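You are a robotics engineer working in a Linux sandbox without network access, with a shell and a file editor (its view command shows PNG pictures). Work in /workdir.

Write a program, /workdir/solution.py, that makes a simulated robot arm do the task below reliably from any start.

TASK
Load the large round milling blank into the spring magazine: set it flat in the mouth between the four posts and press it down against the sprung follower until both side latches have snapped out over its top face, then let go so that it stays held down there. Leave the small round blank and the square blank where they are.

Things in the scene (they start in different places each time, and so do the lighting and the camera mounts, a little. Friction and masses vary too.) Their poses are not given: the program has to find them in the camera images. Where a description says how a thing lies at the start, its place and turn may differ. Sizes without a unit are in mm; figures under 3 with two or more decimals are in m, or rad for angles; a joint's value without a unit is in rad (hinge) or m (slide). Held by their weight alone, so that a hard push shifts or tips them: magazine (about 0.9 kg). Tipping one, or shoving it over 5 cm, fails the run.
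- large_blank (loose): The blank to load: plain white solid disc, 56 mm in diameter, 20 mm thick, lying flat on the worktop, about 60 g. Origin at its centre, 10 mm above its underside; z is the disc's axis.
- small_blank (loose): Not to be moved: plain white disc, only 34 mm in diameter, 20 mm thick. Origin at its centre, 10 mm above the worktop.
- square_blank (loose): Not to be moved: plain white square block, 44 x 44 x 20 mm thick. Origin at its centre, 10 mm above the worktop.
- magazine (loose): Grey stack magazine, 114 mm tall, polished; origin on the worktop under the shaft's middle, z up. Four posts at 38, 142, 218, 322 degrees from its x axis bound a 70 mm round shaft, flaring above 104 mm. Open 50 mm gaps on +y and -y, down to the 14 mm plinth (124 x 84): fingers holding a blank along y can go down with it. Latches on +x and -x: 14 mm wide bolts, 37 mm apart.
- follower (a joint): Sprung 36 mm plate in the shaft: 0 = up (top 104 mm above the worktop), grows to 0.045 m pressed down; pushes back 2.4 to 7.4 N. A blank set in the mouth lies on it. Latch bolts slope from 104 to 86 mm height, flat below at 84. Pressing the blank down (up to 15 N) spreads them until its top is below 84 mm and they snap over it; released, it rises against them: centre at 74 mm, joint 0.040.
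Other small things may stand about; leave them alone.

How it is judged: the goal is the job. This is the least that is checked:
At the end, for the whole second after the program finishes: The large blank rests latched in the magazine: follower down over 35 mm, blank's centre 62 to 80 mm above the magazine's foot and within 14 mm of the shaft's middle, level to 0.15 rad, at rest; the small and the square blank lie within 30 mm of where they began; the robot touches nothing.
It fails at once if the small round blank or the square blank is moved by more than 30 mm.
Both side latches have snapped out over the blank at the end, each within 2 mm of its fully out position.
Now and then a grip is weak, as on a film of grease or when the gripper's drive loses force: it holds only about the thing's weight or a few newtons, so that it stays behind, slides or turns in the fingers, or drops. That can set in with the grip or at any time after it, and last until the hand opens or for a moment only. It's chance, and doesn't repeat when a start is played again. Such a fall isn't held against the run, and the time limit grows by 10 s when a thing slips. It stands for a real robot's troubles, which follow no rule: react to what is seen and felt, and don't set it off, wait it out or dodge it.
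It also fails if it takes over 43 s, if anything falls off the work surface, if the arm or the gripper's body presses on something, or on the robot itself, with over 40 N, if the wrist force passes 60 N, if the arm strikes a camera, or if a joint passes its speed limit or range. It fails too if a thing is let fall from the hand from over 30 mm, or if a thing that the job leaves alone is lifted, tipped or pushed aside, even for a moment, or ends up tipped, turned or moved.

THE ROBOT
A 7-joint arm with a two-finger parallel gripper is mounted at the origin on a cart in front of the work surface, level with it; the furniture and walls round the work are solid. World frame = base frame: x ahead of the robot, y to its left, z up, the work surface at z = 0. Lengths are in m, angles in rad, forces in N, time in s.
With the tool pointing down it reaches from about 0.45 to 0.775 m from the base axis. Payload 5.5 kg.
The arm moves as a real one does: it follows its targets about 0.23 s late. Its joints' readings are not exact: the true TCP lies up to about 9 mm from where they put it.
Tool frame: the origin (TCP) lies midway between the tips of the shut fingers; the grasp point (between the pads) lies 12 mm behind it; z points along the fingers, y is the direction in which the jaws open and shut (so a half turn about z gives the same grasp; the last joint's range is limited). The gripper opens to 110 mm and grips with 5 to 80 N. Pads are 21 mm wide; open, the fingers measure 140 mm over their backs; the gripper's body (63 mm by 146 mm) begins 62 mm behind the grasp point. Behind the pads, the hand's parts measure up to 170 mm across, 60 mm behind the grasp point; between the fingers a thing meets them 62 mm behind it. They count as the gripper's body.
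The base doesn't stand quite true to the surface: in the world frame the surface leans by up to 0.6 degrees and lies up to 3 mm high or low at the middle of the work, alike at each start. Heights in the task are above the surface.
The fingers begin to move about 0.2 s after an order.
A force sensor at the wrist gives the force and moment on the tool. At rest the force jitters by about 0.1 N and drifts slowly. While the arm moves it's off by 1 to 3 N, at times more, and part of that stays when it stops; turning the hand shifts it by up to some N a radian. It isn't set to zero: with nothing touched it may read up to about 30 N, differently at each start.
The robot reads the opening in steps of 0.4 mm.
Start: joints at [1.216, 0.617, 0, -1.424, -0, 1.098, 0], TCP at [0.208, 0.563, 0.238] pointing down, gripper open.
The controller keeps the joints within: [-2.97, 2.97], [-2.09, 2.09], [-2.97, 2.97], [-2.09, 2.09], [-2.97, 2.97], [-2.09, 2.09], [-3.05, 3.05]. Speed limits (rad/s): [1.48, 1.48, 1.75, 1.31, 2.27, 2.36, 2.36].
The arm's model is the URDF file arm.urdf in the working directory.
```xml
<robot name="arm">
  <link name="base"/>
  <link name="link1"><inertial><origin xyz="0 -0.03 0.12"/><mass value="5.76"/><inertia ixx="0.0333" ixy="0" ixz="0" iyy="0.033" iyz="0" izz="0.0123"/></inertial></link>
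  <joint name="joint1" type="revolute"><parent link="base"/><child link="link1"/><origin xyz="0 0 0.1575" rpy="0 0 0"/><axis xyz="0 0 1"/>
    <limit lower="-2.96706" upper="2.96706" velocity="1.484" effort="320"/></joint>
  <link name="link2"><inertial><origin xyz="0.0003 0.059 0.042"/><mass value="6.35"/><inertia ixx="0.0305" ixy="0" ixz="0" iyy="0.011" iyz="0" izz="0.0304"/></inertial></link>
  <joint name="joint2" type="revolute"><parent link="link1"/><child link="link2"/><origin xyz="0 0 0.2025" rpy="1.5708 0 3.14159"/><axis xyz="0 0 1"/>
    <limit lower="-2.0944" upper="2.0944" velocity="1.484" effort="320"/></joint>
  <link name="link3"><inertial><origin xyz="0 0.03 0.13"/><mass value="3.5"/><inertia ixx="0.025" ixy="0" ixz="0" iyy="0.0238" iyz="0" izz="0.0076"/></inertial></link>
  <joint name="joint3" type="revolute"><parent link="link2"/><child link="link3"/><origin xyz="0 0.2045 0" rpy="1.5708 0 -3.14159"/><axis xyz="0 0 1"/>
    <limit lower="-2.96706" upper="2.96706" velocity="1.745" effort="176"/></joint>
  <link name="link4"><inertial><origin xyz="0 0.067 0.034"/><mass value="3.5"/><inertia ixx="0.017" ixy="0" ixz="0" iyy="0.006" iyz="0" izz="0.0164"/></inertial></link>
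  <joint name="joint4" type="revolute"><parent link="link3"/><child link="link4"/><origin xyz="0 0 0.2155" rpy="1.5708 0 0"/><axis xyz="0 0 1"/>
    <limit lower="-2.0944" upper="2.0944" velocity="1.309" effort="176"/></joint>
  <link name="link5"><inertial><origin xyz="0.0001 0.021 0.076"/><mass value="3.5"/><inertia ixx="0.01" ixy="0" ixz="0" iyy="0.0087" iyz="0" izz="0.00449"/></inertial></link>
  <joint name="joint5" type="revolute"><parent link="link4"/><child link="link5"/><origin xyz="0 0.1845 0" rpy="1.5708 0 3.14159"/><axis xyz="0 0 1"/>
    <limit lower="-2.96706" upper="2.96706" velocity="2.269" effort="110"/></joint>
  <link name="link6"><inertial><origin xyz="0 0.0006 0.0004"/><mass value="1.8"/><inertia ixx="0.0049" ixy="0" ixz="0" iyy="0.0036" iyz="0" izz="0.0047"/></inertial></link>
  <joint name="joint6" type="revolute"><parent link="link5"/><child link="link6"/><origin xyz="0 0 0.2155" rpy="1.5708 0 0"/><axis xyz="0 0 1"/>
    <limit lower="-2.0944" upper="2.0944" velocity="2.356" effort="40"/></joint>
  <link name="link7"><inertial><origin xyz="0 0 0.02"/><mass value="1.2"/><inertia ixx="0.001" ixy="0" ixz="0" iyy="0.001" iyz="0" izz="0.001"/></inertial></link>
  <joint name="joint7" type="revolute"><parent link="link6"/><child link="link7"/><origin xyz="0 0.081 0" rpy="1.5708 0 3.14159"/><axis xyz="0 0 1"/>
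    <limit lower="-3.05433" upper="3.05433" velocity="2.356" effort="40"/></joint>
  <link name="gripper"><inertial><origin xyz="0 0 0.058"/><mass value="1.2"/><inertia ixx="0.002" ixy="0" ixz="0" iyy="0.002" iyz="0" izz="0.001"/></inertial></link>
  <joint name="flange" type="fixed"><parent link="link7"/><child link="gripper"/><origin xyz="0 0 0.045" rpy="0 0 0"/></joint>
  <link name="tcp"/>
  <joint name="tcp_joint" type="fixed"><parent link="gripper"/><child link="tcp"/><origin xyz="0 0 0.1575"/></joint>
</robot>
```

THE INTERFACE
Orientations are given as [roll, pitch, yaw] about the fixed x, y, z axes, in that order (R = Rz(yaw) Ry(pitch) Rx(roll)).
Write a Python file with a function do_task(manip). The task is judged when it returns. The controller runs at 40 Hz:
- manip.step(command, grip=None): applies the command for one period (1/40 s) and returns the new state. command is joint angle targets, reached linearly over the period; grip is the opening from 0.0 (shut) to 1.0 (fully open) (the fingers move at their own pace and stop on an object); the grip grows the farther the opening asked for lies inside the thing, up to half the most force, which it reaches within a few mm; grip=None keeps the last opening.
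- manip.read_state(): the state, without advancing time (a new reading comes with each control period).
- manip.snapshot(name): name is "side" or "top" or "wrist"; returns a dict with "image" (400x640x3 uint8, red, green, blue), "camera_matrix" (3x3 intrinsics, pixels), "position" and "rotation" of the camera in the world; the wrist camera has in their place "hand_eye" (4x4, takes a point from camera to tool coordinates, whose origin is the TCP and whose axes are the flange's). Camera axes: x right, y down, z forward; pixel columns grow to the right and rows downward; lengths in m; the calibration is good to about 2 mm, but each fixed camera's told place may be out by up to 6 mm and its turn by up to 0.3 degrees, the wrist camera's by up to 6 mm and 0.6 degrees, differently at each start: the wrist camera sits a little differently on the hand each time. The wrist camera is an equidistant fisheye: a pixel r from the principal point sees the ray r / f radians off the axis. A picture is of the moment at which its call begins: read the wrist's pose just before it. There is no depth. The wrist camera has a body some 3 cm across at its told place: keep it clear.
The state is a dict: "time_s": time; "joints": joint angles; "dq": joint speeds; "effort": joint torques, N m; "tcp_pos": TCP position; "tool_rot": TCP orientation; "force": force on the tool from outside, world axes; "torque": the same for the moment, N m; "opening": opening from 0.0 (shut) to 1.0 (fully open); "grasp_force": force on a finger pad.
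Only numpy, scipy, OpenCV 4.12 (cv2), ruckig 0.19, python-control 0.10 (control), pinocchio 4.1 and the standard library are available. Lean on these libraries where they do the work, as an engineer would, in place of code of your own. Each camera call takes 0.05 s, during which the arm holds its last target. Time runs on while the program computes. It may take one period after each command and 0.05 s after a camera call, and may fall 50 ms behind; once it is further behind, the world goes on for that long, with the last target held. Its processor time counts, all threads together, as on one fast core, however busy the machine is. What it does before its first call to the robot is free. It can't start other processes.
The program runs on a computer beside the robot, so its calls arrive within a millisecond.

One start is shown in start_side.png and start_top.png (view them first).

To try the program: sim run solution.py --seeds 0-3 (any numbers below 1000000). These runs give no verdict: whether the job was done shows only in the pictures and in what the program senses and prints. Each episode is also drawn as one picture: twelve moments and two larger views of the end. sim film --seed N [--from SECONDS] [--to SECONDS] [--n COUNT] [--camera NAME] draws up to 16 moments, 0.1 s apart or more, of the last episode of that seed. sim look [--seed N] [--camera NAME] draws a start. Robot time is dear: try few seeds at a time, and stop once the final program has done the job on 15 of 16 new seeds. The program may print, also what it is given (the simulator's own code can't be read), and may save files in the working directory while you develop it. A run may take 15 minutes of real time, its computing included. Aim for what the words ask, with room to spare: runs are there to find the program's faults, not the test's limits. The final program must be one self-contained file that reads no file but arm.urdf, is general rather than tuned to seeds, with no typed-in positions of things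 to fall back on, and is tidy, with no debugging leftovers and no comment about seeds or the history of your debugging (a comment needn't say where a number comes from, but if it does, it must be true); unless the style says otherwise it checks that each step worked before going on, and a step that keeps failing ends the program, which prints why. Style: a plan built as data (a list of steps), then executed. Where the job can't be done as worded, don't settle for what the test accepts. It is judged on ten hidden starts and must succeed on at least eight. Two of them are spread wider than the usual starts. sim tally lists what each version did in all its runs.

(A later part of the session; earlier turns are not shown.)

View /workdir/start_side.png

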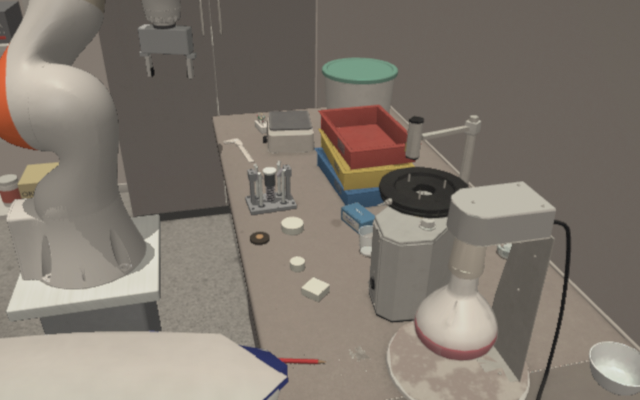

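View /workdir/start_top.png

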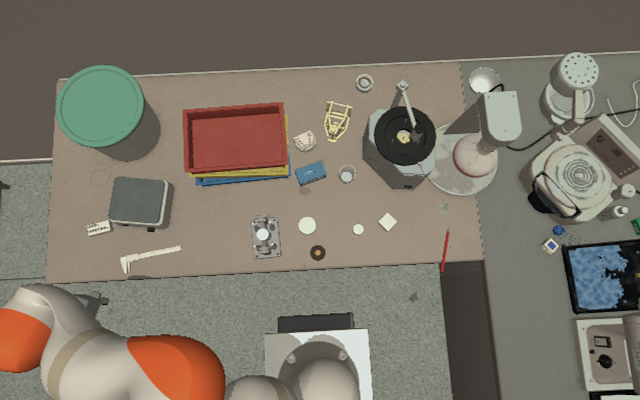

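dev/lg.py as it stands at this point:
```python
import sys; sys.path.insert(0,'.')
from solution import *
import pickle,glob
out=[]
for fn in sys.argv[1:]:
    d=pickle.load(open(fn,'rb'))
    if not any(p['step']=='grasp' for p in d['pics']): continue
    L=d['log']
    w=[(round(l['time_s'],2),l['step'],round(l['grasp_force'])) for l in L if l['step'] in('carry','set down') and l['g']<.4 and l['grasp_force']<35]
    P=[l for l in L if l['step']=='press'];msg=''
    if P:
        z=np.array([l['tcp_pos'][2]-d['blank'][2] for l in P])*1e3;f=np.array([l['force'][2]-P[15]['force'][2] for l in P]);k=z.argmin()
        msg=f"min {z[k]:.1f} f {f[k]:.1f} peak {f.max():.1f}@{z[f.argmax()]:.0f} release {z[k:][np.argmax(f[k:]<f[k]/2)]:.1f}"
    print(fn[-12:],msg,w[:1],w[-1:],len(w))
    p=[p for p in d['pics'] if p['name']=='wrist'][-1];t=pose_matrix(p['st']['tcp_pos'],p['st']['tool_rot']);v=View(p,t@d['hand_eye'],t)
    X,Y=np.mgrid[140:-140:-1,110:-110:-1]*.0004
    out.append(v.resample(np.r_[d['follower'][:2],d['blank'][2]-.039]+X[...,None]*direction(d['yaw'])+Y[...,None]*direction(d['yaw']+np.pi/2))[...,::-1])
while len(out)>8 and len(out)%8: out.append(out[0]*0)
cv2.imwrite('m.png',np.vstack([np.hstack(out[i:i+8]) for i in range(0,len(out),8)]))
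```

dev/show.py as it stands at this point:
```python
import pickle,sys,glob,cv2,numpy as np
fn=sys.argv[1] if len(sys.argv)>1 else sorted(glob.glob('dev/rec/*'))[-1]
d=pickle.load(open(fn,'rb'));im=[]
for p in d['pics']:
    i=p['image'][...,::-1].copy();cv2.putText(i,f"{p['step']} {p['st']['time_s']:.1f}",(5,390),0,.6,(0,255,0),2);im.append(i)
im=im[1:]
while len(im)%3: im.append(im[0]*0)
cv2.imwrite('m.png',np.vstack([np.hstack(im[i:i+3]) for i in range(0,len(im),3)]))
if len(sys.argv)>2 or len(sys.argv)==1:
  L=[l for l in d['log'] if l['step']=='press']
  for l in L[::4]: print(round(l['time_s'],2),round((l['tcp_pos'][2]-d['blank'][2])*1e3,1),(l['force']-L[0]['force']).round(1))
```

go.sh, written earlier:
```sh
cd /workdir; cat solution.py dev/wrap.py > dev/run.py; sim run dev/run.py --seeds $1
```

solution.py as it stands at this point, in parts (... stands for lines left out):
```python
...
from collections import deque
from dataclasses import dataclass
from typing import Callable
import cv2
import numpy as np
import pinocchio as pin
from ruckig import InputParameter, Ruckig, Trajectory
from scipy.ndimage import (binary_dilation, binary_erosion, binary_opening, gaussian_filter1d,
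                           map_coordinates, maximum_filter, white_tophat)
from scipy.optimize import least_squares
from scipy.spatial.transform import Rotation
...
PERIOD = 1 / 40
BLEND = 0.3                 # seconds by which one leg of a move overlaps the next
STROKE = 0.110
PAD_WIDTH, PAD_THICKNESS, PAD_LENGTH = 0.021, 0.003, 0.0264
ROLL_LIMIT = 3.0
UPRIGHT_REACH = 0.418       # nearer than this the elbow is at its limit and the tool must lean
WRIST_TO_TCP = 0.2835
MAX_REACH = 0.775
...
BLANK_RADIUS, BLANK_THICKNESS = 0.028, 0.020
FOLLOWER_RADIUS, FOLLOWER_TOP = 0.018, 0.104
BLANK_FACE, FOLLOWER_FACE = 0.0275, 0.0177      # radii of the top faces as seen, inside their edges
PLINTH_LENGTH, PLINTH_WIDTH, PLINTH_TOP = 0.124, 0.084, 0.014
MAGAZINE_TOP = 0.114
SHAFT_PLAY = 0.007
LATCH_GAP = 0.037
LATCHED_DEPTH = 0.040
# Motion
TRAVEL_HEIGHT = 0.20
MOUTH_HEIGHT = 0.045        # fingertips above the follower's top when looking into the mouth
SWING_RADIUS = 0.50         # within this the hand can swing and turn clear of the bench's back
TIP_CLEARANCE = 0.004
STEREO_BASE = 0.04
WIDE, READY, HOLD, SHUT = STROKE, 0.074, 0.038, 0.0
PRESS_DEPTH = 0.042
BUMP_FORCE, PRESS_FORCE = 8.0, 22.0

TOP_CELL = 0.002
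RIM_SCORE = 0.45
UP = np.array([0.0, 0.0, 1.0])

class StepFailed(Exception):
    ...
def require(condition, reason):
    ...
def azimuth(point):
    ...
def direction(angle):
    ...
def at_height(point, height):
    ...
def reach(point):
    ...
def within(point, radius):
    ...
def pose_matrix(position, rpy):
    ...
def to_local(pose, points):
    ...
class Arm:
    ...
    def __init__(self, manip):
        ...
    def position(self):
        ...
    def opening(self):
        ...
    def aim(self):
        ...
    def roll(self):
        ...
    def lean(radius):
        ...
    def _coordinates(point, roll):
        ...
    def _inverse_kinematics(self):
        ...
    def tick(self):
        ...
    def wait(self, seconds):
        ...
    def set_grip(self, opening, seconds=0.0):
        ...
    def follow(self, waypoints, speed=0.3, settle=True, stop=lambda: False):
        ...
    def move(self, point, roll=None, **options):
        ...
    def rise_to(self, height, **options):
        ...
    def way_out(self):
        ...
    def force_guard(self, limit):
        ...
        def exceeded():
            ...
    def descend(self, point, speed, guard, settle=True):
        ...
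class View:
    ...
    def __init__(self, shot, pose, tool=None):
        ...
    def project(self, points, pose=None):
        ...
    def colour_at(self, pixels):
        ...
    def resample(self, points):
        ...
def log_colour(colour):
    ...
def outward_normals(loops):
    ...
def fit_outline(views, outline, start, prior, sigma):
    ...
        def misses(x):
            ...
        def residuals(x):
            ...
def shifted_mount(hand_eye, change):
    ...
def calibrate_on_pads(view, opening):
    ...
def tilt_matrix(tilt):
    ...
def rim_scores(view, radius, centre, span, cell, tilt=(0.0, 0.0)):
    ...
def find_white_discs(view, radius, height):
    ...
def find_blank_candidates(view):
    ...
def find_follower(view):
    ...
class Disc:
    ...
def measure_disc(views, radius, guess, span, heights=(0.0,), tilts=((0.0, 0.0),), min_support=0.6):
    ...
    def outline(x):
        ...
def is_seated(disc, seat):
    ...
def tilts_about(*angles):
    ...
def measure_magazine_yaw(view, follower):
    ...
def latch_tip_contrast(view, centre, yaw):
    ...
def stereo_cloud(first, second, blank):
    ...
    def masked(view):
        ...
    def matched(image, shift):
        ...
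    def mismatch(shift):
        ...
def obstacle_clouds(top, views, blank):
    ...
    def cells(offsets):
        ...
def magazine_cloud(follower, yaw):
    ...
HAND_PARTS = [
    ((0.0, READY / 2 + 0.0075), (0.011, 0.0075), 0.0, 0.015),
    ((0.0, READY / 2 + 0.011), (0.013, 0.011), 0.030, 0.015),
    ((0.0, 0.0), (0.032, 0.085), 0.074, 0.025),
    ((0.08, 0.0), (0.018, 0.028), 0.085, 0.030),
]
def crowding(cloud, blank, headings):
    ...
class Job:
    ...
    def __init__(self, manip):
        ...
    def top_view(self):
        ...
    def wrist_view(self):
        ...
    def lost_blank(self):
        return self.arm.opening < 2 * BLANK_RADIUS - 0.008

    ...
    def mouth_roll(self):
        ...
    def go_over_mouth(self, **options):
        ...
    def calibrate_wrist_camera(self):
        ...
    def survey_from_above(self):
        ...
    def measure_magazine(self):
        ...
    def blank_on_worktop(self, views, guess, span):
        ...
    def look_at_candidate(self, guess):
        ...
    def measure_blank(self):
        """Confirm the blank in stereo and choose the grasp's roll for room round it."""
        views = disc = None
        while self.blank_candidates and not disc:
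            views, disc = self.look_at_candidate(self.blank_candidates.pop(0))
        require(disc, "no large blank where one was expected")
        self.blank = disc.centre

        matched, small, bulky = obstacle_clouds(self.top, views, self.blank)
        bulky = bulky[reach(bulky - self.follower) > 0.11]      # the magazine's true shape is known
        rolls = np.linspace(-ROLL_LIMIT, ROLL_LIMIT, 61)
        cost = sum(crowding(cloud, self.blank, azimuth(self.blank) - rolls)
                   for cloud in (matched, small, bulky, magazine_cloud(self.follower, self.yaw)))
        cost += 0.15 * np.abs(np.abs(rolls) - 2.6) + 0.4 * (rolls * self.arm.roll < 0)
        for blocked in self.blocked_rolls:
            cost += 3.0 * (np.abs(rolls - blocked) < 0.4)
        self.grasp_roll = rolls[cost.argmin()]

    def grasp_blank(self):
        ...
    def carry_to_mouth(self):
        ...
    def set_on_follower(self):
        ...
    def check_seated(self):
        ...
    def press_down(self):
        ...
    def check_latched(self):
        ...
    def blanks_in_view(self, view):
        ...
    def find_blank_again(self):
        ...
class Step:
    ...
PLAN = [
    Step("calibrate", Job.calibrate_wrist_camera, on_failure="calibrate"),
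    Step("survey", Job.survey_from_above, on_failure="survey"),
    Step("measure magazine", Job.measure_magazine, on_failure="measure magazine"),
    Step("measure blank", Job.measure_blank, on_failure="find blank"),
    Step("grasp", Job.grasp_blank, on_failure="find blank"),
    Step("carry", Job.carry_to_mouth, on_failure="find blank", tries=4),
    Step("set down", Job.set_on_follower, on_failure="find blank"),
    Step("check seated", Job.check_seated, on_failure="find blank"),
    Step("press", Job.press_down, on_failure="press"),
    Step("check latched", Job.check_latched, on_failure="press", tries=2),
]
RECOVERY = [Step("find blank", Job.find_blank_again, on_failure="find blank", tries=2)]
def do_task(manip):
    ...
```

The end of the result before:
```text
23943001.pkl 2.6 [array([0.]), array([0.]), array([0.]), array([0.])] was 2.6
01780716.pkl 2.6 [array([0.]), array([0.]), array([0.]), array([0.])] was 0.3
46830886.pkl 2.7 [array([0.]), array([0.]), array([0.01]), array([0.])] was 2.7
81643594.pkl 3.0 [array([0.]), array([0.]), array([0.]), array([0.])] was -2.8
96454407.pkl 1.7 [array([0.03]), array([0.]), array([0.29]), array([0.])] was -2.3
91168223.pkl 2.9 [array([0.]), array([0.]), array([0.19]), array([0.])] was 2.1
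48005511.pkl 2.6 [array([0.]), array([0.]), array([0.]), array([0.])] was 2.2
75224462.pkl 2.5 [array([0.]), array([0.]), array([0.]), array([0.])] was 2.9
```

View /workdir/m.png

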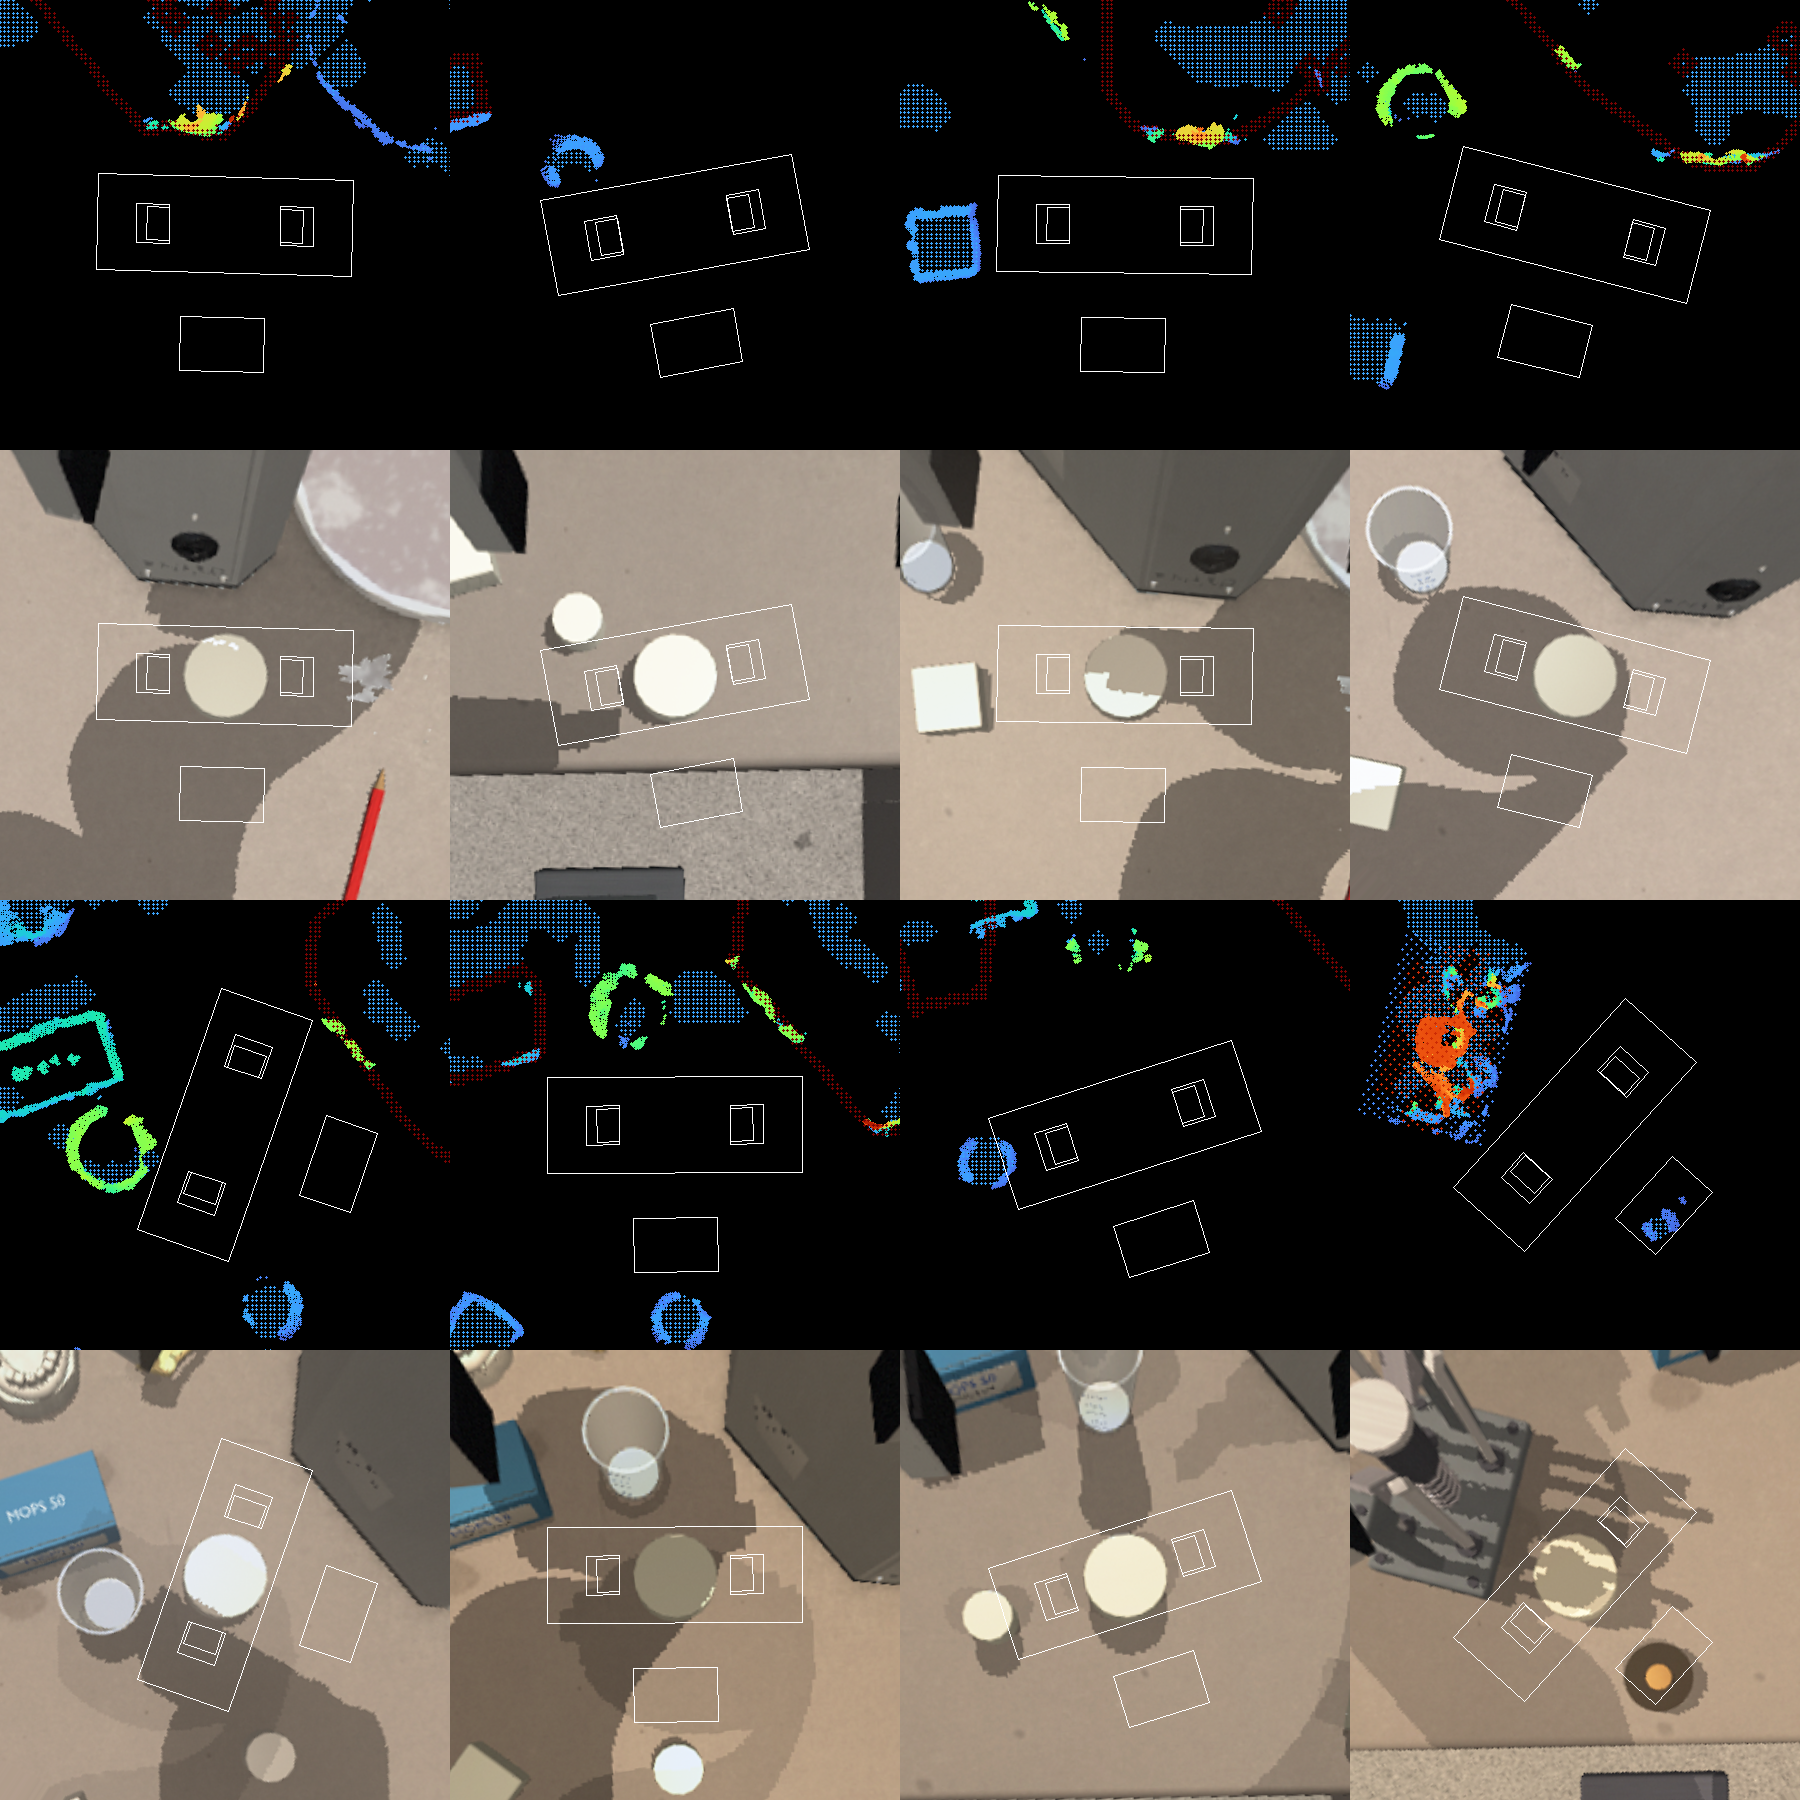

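```bash
cd /workdir; sed -i 's/cost += 0.15 \* np.abs(np.abs(rolls) - 2.6) + 0.4 \*/cost += 0.2 * np.abs(np.abs(rolls) - 2.6) + 0.2 */' solution.py; mv dev/rec/* dev/old; bash dev/go.sh 9,100-104 | grep -v -E "calibrate|survey|drawn"; python3 dev/lg.py dev/rec/*
```

View /workdir/m.png

```text
seed 9: ran (31.57 s, 0.53 s of it while the program computed)
  peaks (forces smoothed over 0.04 s; joint_speed as a share of its limit): {'wrist_N': 13.26, 'joint_speed': 0.76}
  printed:
    [0.3] measure magazine 
          measure_disc [449.1  98.5 107.6] tilt 0.0 sup 0.99
          measure_disc [449.   98.6 107.5] tilt 0.0 sup 0.98
    [3.8] measure blank 
          measure_disc [ 602.3 -123.7   23.3] tilt 0.0 sup 1.0
          measure_disc [ 601.4 -124.6   25.1] tilt 0.0 sup 1.0
    [9.2] grasp roll -2.4
          measure_disc [ 602.4 -124.1   25.1] tilt 0.0 sup 0.94
    [17.6] carry 
    [21.5] set down 
          measure_disc [448.7  98.2 168.3] tilt 0.0 sup 0.96
    [23.2] check seated 
          measure_disc [449.2  98.4 128.6] tilt 0.0 sup 0.97
    [24.3] press 
    [30.1] check latched 
          measure_disc [449.5  98.4  88.7] tilt 0.0 sup 0.86
          latch_tip_contrast [0.46 0.54]
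    The blank is latched in the magazine.
    dev/rec/1799221460606848359.pkl
seed 100: ran (31.11 s, 0.43 s of it while the program computed)
  peaks (forces smoothed over 0.04 s; joint_speed as a share of its limit): {'wrist_N': 14.09, 'joint_speed': 0.76}
  printed:
    [0.3] measure magazine 
          measure_disc [497.2 208.6 107.7] tilt 0.0 sup 0.92
          measure_disc [497.5 208.7 108.5] tilt 0.0 sup 0.94
    [3.5] measure blank 
          measure_disc [569.2 -57.3  24.8] tilt 0.0 sup 1.0
          measure_disc [569.4 -57.7  24.5] tilt 0.0 sup 1.0
    [8.6] grasp roll -2.9
          measure_disc [570.  -57.2  24.8] tilt 0.0 sup 0.9
    [16.9] carry 
    [21.3] set down 
          measure_disc [497.4 208.5 169.8] tilt 0.0 sup 0.92
    [23.0] check seated 
          measure_disc [497.6 208.6 128.9] tilt 0.0 sup 0.96
    [24.0] press 
    [29.8] check latched 
          measure_disc [498.  208.5  88.7] tilt 0.0 sup 0.81
          latch_tip_contrast [0.48 0.59]
    The blank is latched in the magazine.
    dev/rec/1799221477431077886.pkl
seed 101: ran (25.35 s, 0.45 s of it while the program computed)
  peaks (forces smoothed over 0.04 s; joint_speed as a share of its limit): {'wrist_N': 14.22, 'joint_speed': 0.76}
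  printed:
    [0.2] measure magazine 
          measure_disc [494.  203.8 108.5] tilt 0.0 sup 0.81
          measure_disc [493.7 204.1 107.9] tilt 0.0 sup 0.85
    [3.1] measure blank 
          measure_disc [545.1  36.9  25. ] tilt 0.0 sup 0.97
          measure_disc [544.9  36.6  25.3] tilt 0.0 sup 0.97
    [7.7] grasp roll 2.6
          measure_disc [545.2  37.1  24.9] tilt 0.0 sup 1.0
    [11.9] carry 
    [15.5] set down 
          measure_disc [493.7 203.8 169.4] tilt 0.0 sup 0.88
    [17.2] check seated 
          measure_disc [493.7 203.7 129.4] tilt 0.0 sup 0.85
    [18.2] press 
    [24.0] check latched 
          measure_disc [493.9 203.7  89.5] tilt 0.0 sup 0.79
          latch_tip_contrast [0.45 0.45]
    The blank is latched in the magazine.
    dev/rec/1799221450975301326.pkl
seed 102: ran (26.61 s, 0.43 s of it while the program computed)
  peaks (forces smoothed over 0.04 s; joint_speed as a share of its limit): {'wrist_N': 14.81, 'joint_speed': 0.76}
  printed:
    [0.3] measure magazine 
          measure_disc [500.6 144.2 108.8] tilt 0.0 sup 0.89
          measure_disc [500.5 144.5 108.7] tilt 0.0 sup 0.92
    [3.3] measure blank 
          measure_disc [ 529.6 -234.6   26.8] tilt 0.0 sup 1.0
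          measure_disc [ 529.7 -235.5   26.4] tilt 0.0 sup 0.99
    [8.6] grasp roll 3.0
          measure_disc [ 529.9 -235.3   26.4] tilt 0.0 sup 0.93
    [12.9] carry 
    [16.8] set down 
          measure_disc [500.2 144.2 169.1] tilt 0.0 sup 0.85
    [18.4] check seated 
          measure_disc [500.5 144.3 129.2] tilt 0.0 sup 0.99
    [19.4] press 
    [25.3] check latched 
          measure_disc [500.8 144.1  89.1] tilt 0.0 sup 0.76
          latch_tip_contrast [0.43 0.62]
    The blank is latched in the magazine.
    dev/rec/1799221451207874515.pkl
seed 103: ran (37.1 s, 0.9 s of it while the program computed)
  peaks (forces smoothed over 0.04 s; joint_speed as a share of its limit): {'wrist_N': 13.16, 'joint_speed': 0.76}
  printed:
    [0.2] measure magazine 
          measure_disc [433.3 187.5 110.3] tilt 0.0 sup 0.93
          measure_disc [432.8 187.5 109.5] tilt 0.0 sup 0.87
    [3.4] measure blank 
          measure_disc [ 465.  -332.    26.7] tilt 0.0 sup 1.0
          measure_disc [ 465.  -332.7   25.7] tilt 0.0 sup 0.97
    [8.4] grasp roll 2.6
          measure_disc [ 465.2 -332.5   26. ] tilt 0.0 sup 0.96
    [12.7] carry 
    carry failed: the blank slipped out
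    [13.1] find blank 
          measure_disc [ 465.  -332.3   25.2] tilt 0.0 sup 0.97
          measure_disc None tilt None sup None
          measure_disc None tilt None sup None
          measure_disc None tilt None sup None
          measure_disc None tilt None sup None
          measure_disc None tilt None sup None
          measure_disc None tilt None sup None
    [15.3] measure blank 
          measure_disc [ 465.1 -331.5   26.9] tilt 0.0 sup 1.0
          measure_disc [ 465.  -332.1   26.4] tilt 0.0 sup 0.98
    [19.1] grasp roll 2.6
          measure_disc [ 465.3 -331.9   26.2] tilt 0.0 sup 0.96
    [23.4] carry 
    [27.2] set down 
          measure_disc [433.  187.2 170.7] tilt 0.0 sup 0.97
    [28.9] check seated 
          measure_disc [432.7 187.2 128.9] tilt 0.0 sup 0.78
    [29.9] press 
    [35.8] check latched 
          measure_disc [433.  187.2  89.3] tilt 0.0 sup 0.74
          latch_tip_contrast [0.35 0.4 ]
    The blank is latched in the magazine.
    dev/rec/1799221545009420919.pkl
seed 104: ran (24.79 s, 0.44 s of it while the program computed)
  peaks (forces smoothed over 0.04 s; joint_speed as a share of its limit): {'wrist_N': 15.18, 'joint_speed': 0.76}
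  printed:
    [0.3] measure magazine 
          measure_disc [492.8 195.3 112.4] tilt 0.0 sup 0.88
          measure_disc [492.4 195.2 111.4] tilt 0.0 sup 0.77
    [3.4] measure blank 
          measure_disc [ 404.6 -124.7   28. ] tilt 0.0 sup 0.97
          measure_disc [ 404.5 -124.6   27.8] tilt 0.0 sup 0.86
    [7.5] grasp roll 2.6
          measure_disc [ 406.6 -123.6   25.3] tilt 0.0 sup 0.88
    [11.9] carry 
    [14.9] set down 
          measure_disc [491.8 195.  172.1] tilt 0.0 sup 0.81
    [16.6] check seated 
          measure_disc [492.8 194.9 128.8] tilt 0.0 sup 0.94
    [17.6] press 
    [23.4] check latched 
          measure_disc [493.2 194.7  88.9] tilt 0.0 sup 0.79
          latch_tip_contrast [0.4  0.47]
    The blank is latched in the magazine.
    dev/rec/1799221508520089330.pkl
6 run
75301326.pkl min -41.7 f 6.2 peak 18.1@-18 release -38.7 [] [] 0
07874515.pkl min -41.7 f 6.3 peak 22.5@-18 release -39.0 [] [] 0
06848359.pkl min -41.8 f 6.1 peak 21.1@-17 release -38.2 [] [] 0
31077886.pkl min -41.7 f 6.5 peak 18.7@-18 release -38.7 [] [] 0
20089330.pkl min -41.7 f 6.2 peak 23.2@-19 release -40.1 [] [] 0
09420919.pkl min -41.8 f 6.3 peak 20.5@-18 release -39.1 [(12.71, 'carry', 17)] [(13.13, 'carry', 0)] 18
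```

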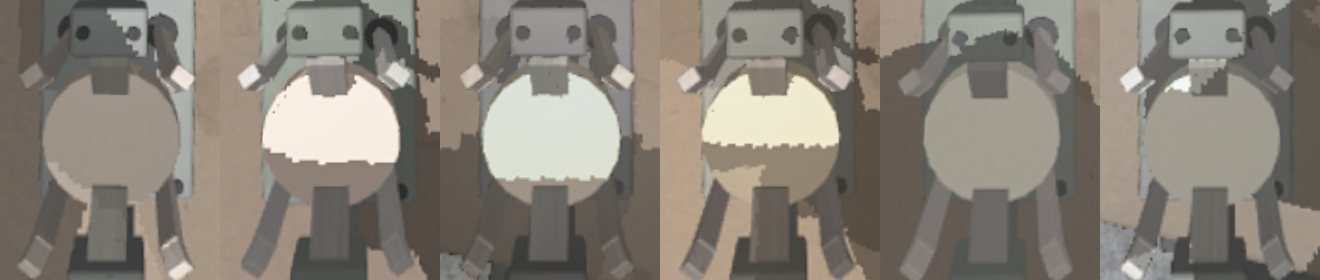

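```bash
cd /workdir; sed -i 's/PRESS_DEPTH = 0.042$/PRESS_DEPTH = 0.0425/; s/return self.arm.opening < 2 \* BLANK_RADIUS - 0.008/return self.arm.opening < HOLD + 0.004/' solution.py; mv dev/rec/* dev/old
cat > dev/fa.py <<'E'
_once=[]
def _misplace(j,f=PLAN[6].action):
    if _once: return f(j)
    _once.append(1); a=j.arm; y=direction(j.yaw+np.pi/2)
    a.move(a.aim-0.022*y+0.004*direction(j.yaw)); a.descend(at_height(a.aim,j.follower[2]+0.017),0.04,a.force_guard(5)); a.set_grip(READY,.5); a.rise_to(0.16)
PLAN[6].action=_misplace
E
cat > dev/fb.py <<'E'
_once=[]
def _misplace(j,f=PLAN[5].action):
    if _once: return f(j)
    _once.append(1); a=j.arm; p=j.follower-0.078*direction(j.yaw+np.pi/2); r=azimuth(p)-(j.yaw-np.pi/2); z=a.aim[2]
    a.rise_to(.16); a.move(at_height(p,.16),r); a.descend(at_height(p,z+.003),0.1,a.force_guard(6)); a.set_grip(READY,.5); a.rise_to(.2); j.go_over_mouth()
    raise StepFailed('misplaced on purpose')
PLAN[5].action=_misplace
E
cat solution.py dev/fa.py dev/wrap.py > dev/runa.py; cat solution.py dev/fb.py dev/wrap.py > dev/runb.py
sim run dev/runa.py --seeds 104 | grep -v -E "calibrate|survey|drawn|None tilt"; python3 dev/show.py $(ls dev/rec/*|tail -1); cp m.png m2.png;  sim run dev/runb.py --seeds 101| grep -v -E "calibrate|survey|drawn|None tilt"; python3 dev/show.py $(ls dev/rec/*|tail -1)
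```

View /workdir/m2.png

View /workdir/m.png

```text
seed 104: ran (43.38 s, 1.23 s of it while the program computed)
  peaks (forces smoothed over 0.04 s; joint_speed as a share of its limit): {'wrist_N': 14.01, 'joint_speed': 0.76}
  printed:
    [0.3] measure magazine 
          measure_disc [492.8 195.3 112.4] tilt 0.0 sup 0.89
          measure_disc [492.4 195.2 111.5] tilt 0.0 sup 0.78
    [3.3] measure blank 
          measure_disc [ 404.6 -124.8   28.1] tilt 0.0 sup 0.97
          measure_disc [ 404.5 -124.6   27.8] tilt 0.0 sup 0.86
    [7.5] grasp roll 2.6
          measure_disc [ 406.6 -123.6   25.3] tilt 0.0 sup 0.88
    [11.9] carry 
    [14.9] set down 
    [18.1] check seated 
    check seated failed: the blank is not lying flat on the follower
    [18.9] find blank 
          measure_disc [448.2  49.1  27.1] tilt 0.0 sup 1.0
    [22.2] measure blank 
          measure_disc [444.7  48.5  27.2] tilt 0.0 sup 1.0
          measure_disc [444.5  48.7  27. ] tilt 0.0 sup 0.85
    [26.0] grasp roll 2.5
          measure_disc [445.7  50.1  24.7] tilt 0.0 sup 0.9
    [30.4] carry 
    [33.4] set down 
          measure_disc [491.8 195.3 172.2] tilt 0.0 sup 0.83
    [35.1] check seated 
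          measure_disc [492.8 194.7 128.9] tilt 0.0 sup 0.93
    [36.1] press 
    [42.0] check latched 
          measure_disc [493.4 194.4  89.3] tilt 0.0 sup 0.78
          latch_tip_contrast [0.4  0.47]
    The blank is latched in the magazine.
    dev/rec/1799221694778367018.pkl
1 run
seed 101: stopped at 43.00 s: out of time (43.0 s, 1.8 s of it while the program computed)
  peaks (forces smoothed over 0.04 s; joint_speed as a share of its limit): {'wrist_N': 3.46, 'joint_speed': 0.76}
  printed:
    [0.2] measure magazine 
          measure_disc [494.  203.8 108.6] tilt 0.0 sup 0.83
          measure_disc [493.7 204.1 107.8] tilt 0.0 sup 0.86
    [3.2] measure blank 
          measure_disc [545.1  36.9  24.9] tilt 0.0 sup 0.97
          measure_disc [544.9  36.5  25.4] tilt 0.0 sup 0.97
    [7.6] grasp roll 2.6
          measure_disc [545.2  37.1  24.9] tilt 0.0 sup 1.0
    [11.9] carry 
    carry failed: misplaced on purpose
    [20.8] find blank 
    [26.3] measure blank 
          measure_disc [501.  125.8  25.2] tilt 0.0 sup 0.85
          measure_disc [500.7 125.5  25.7] tilt 0.0 sup 0.93
    [31.3] grasp roll 1.7
          measure_disc [500.9 126.3  25.2] tilt 0.0 sup 1.0
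    [36.2] carry 
    [39.2] set down 
          measure_disc [493.6 203.8 169.3] tilt 0.0 sup 0.89
    [40.9] check seated 
          measure_disc [493.5 203.7 129.3] tilt 0.0 sup 0.83
    [41.9] press 
    dev/rec/1799221790670097562.pkl
1 run
```

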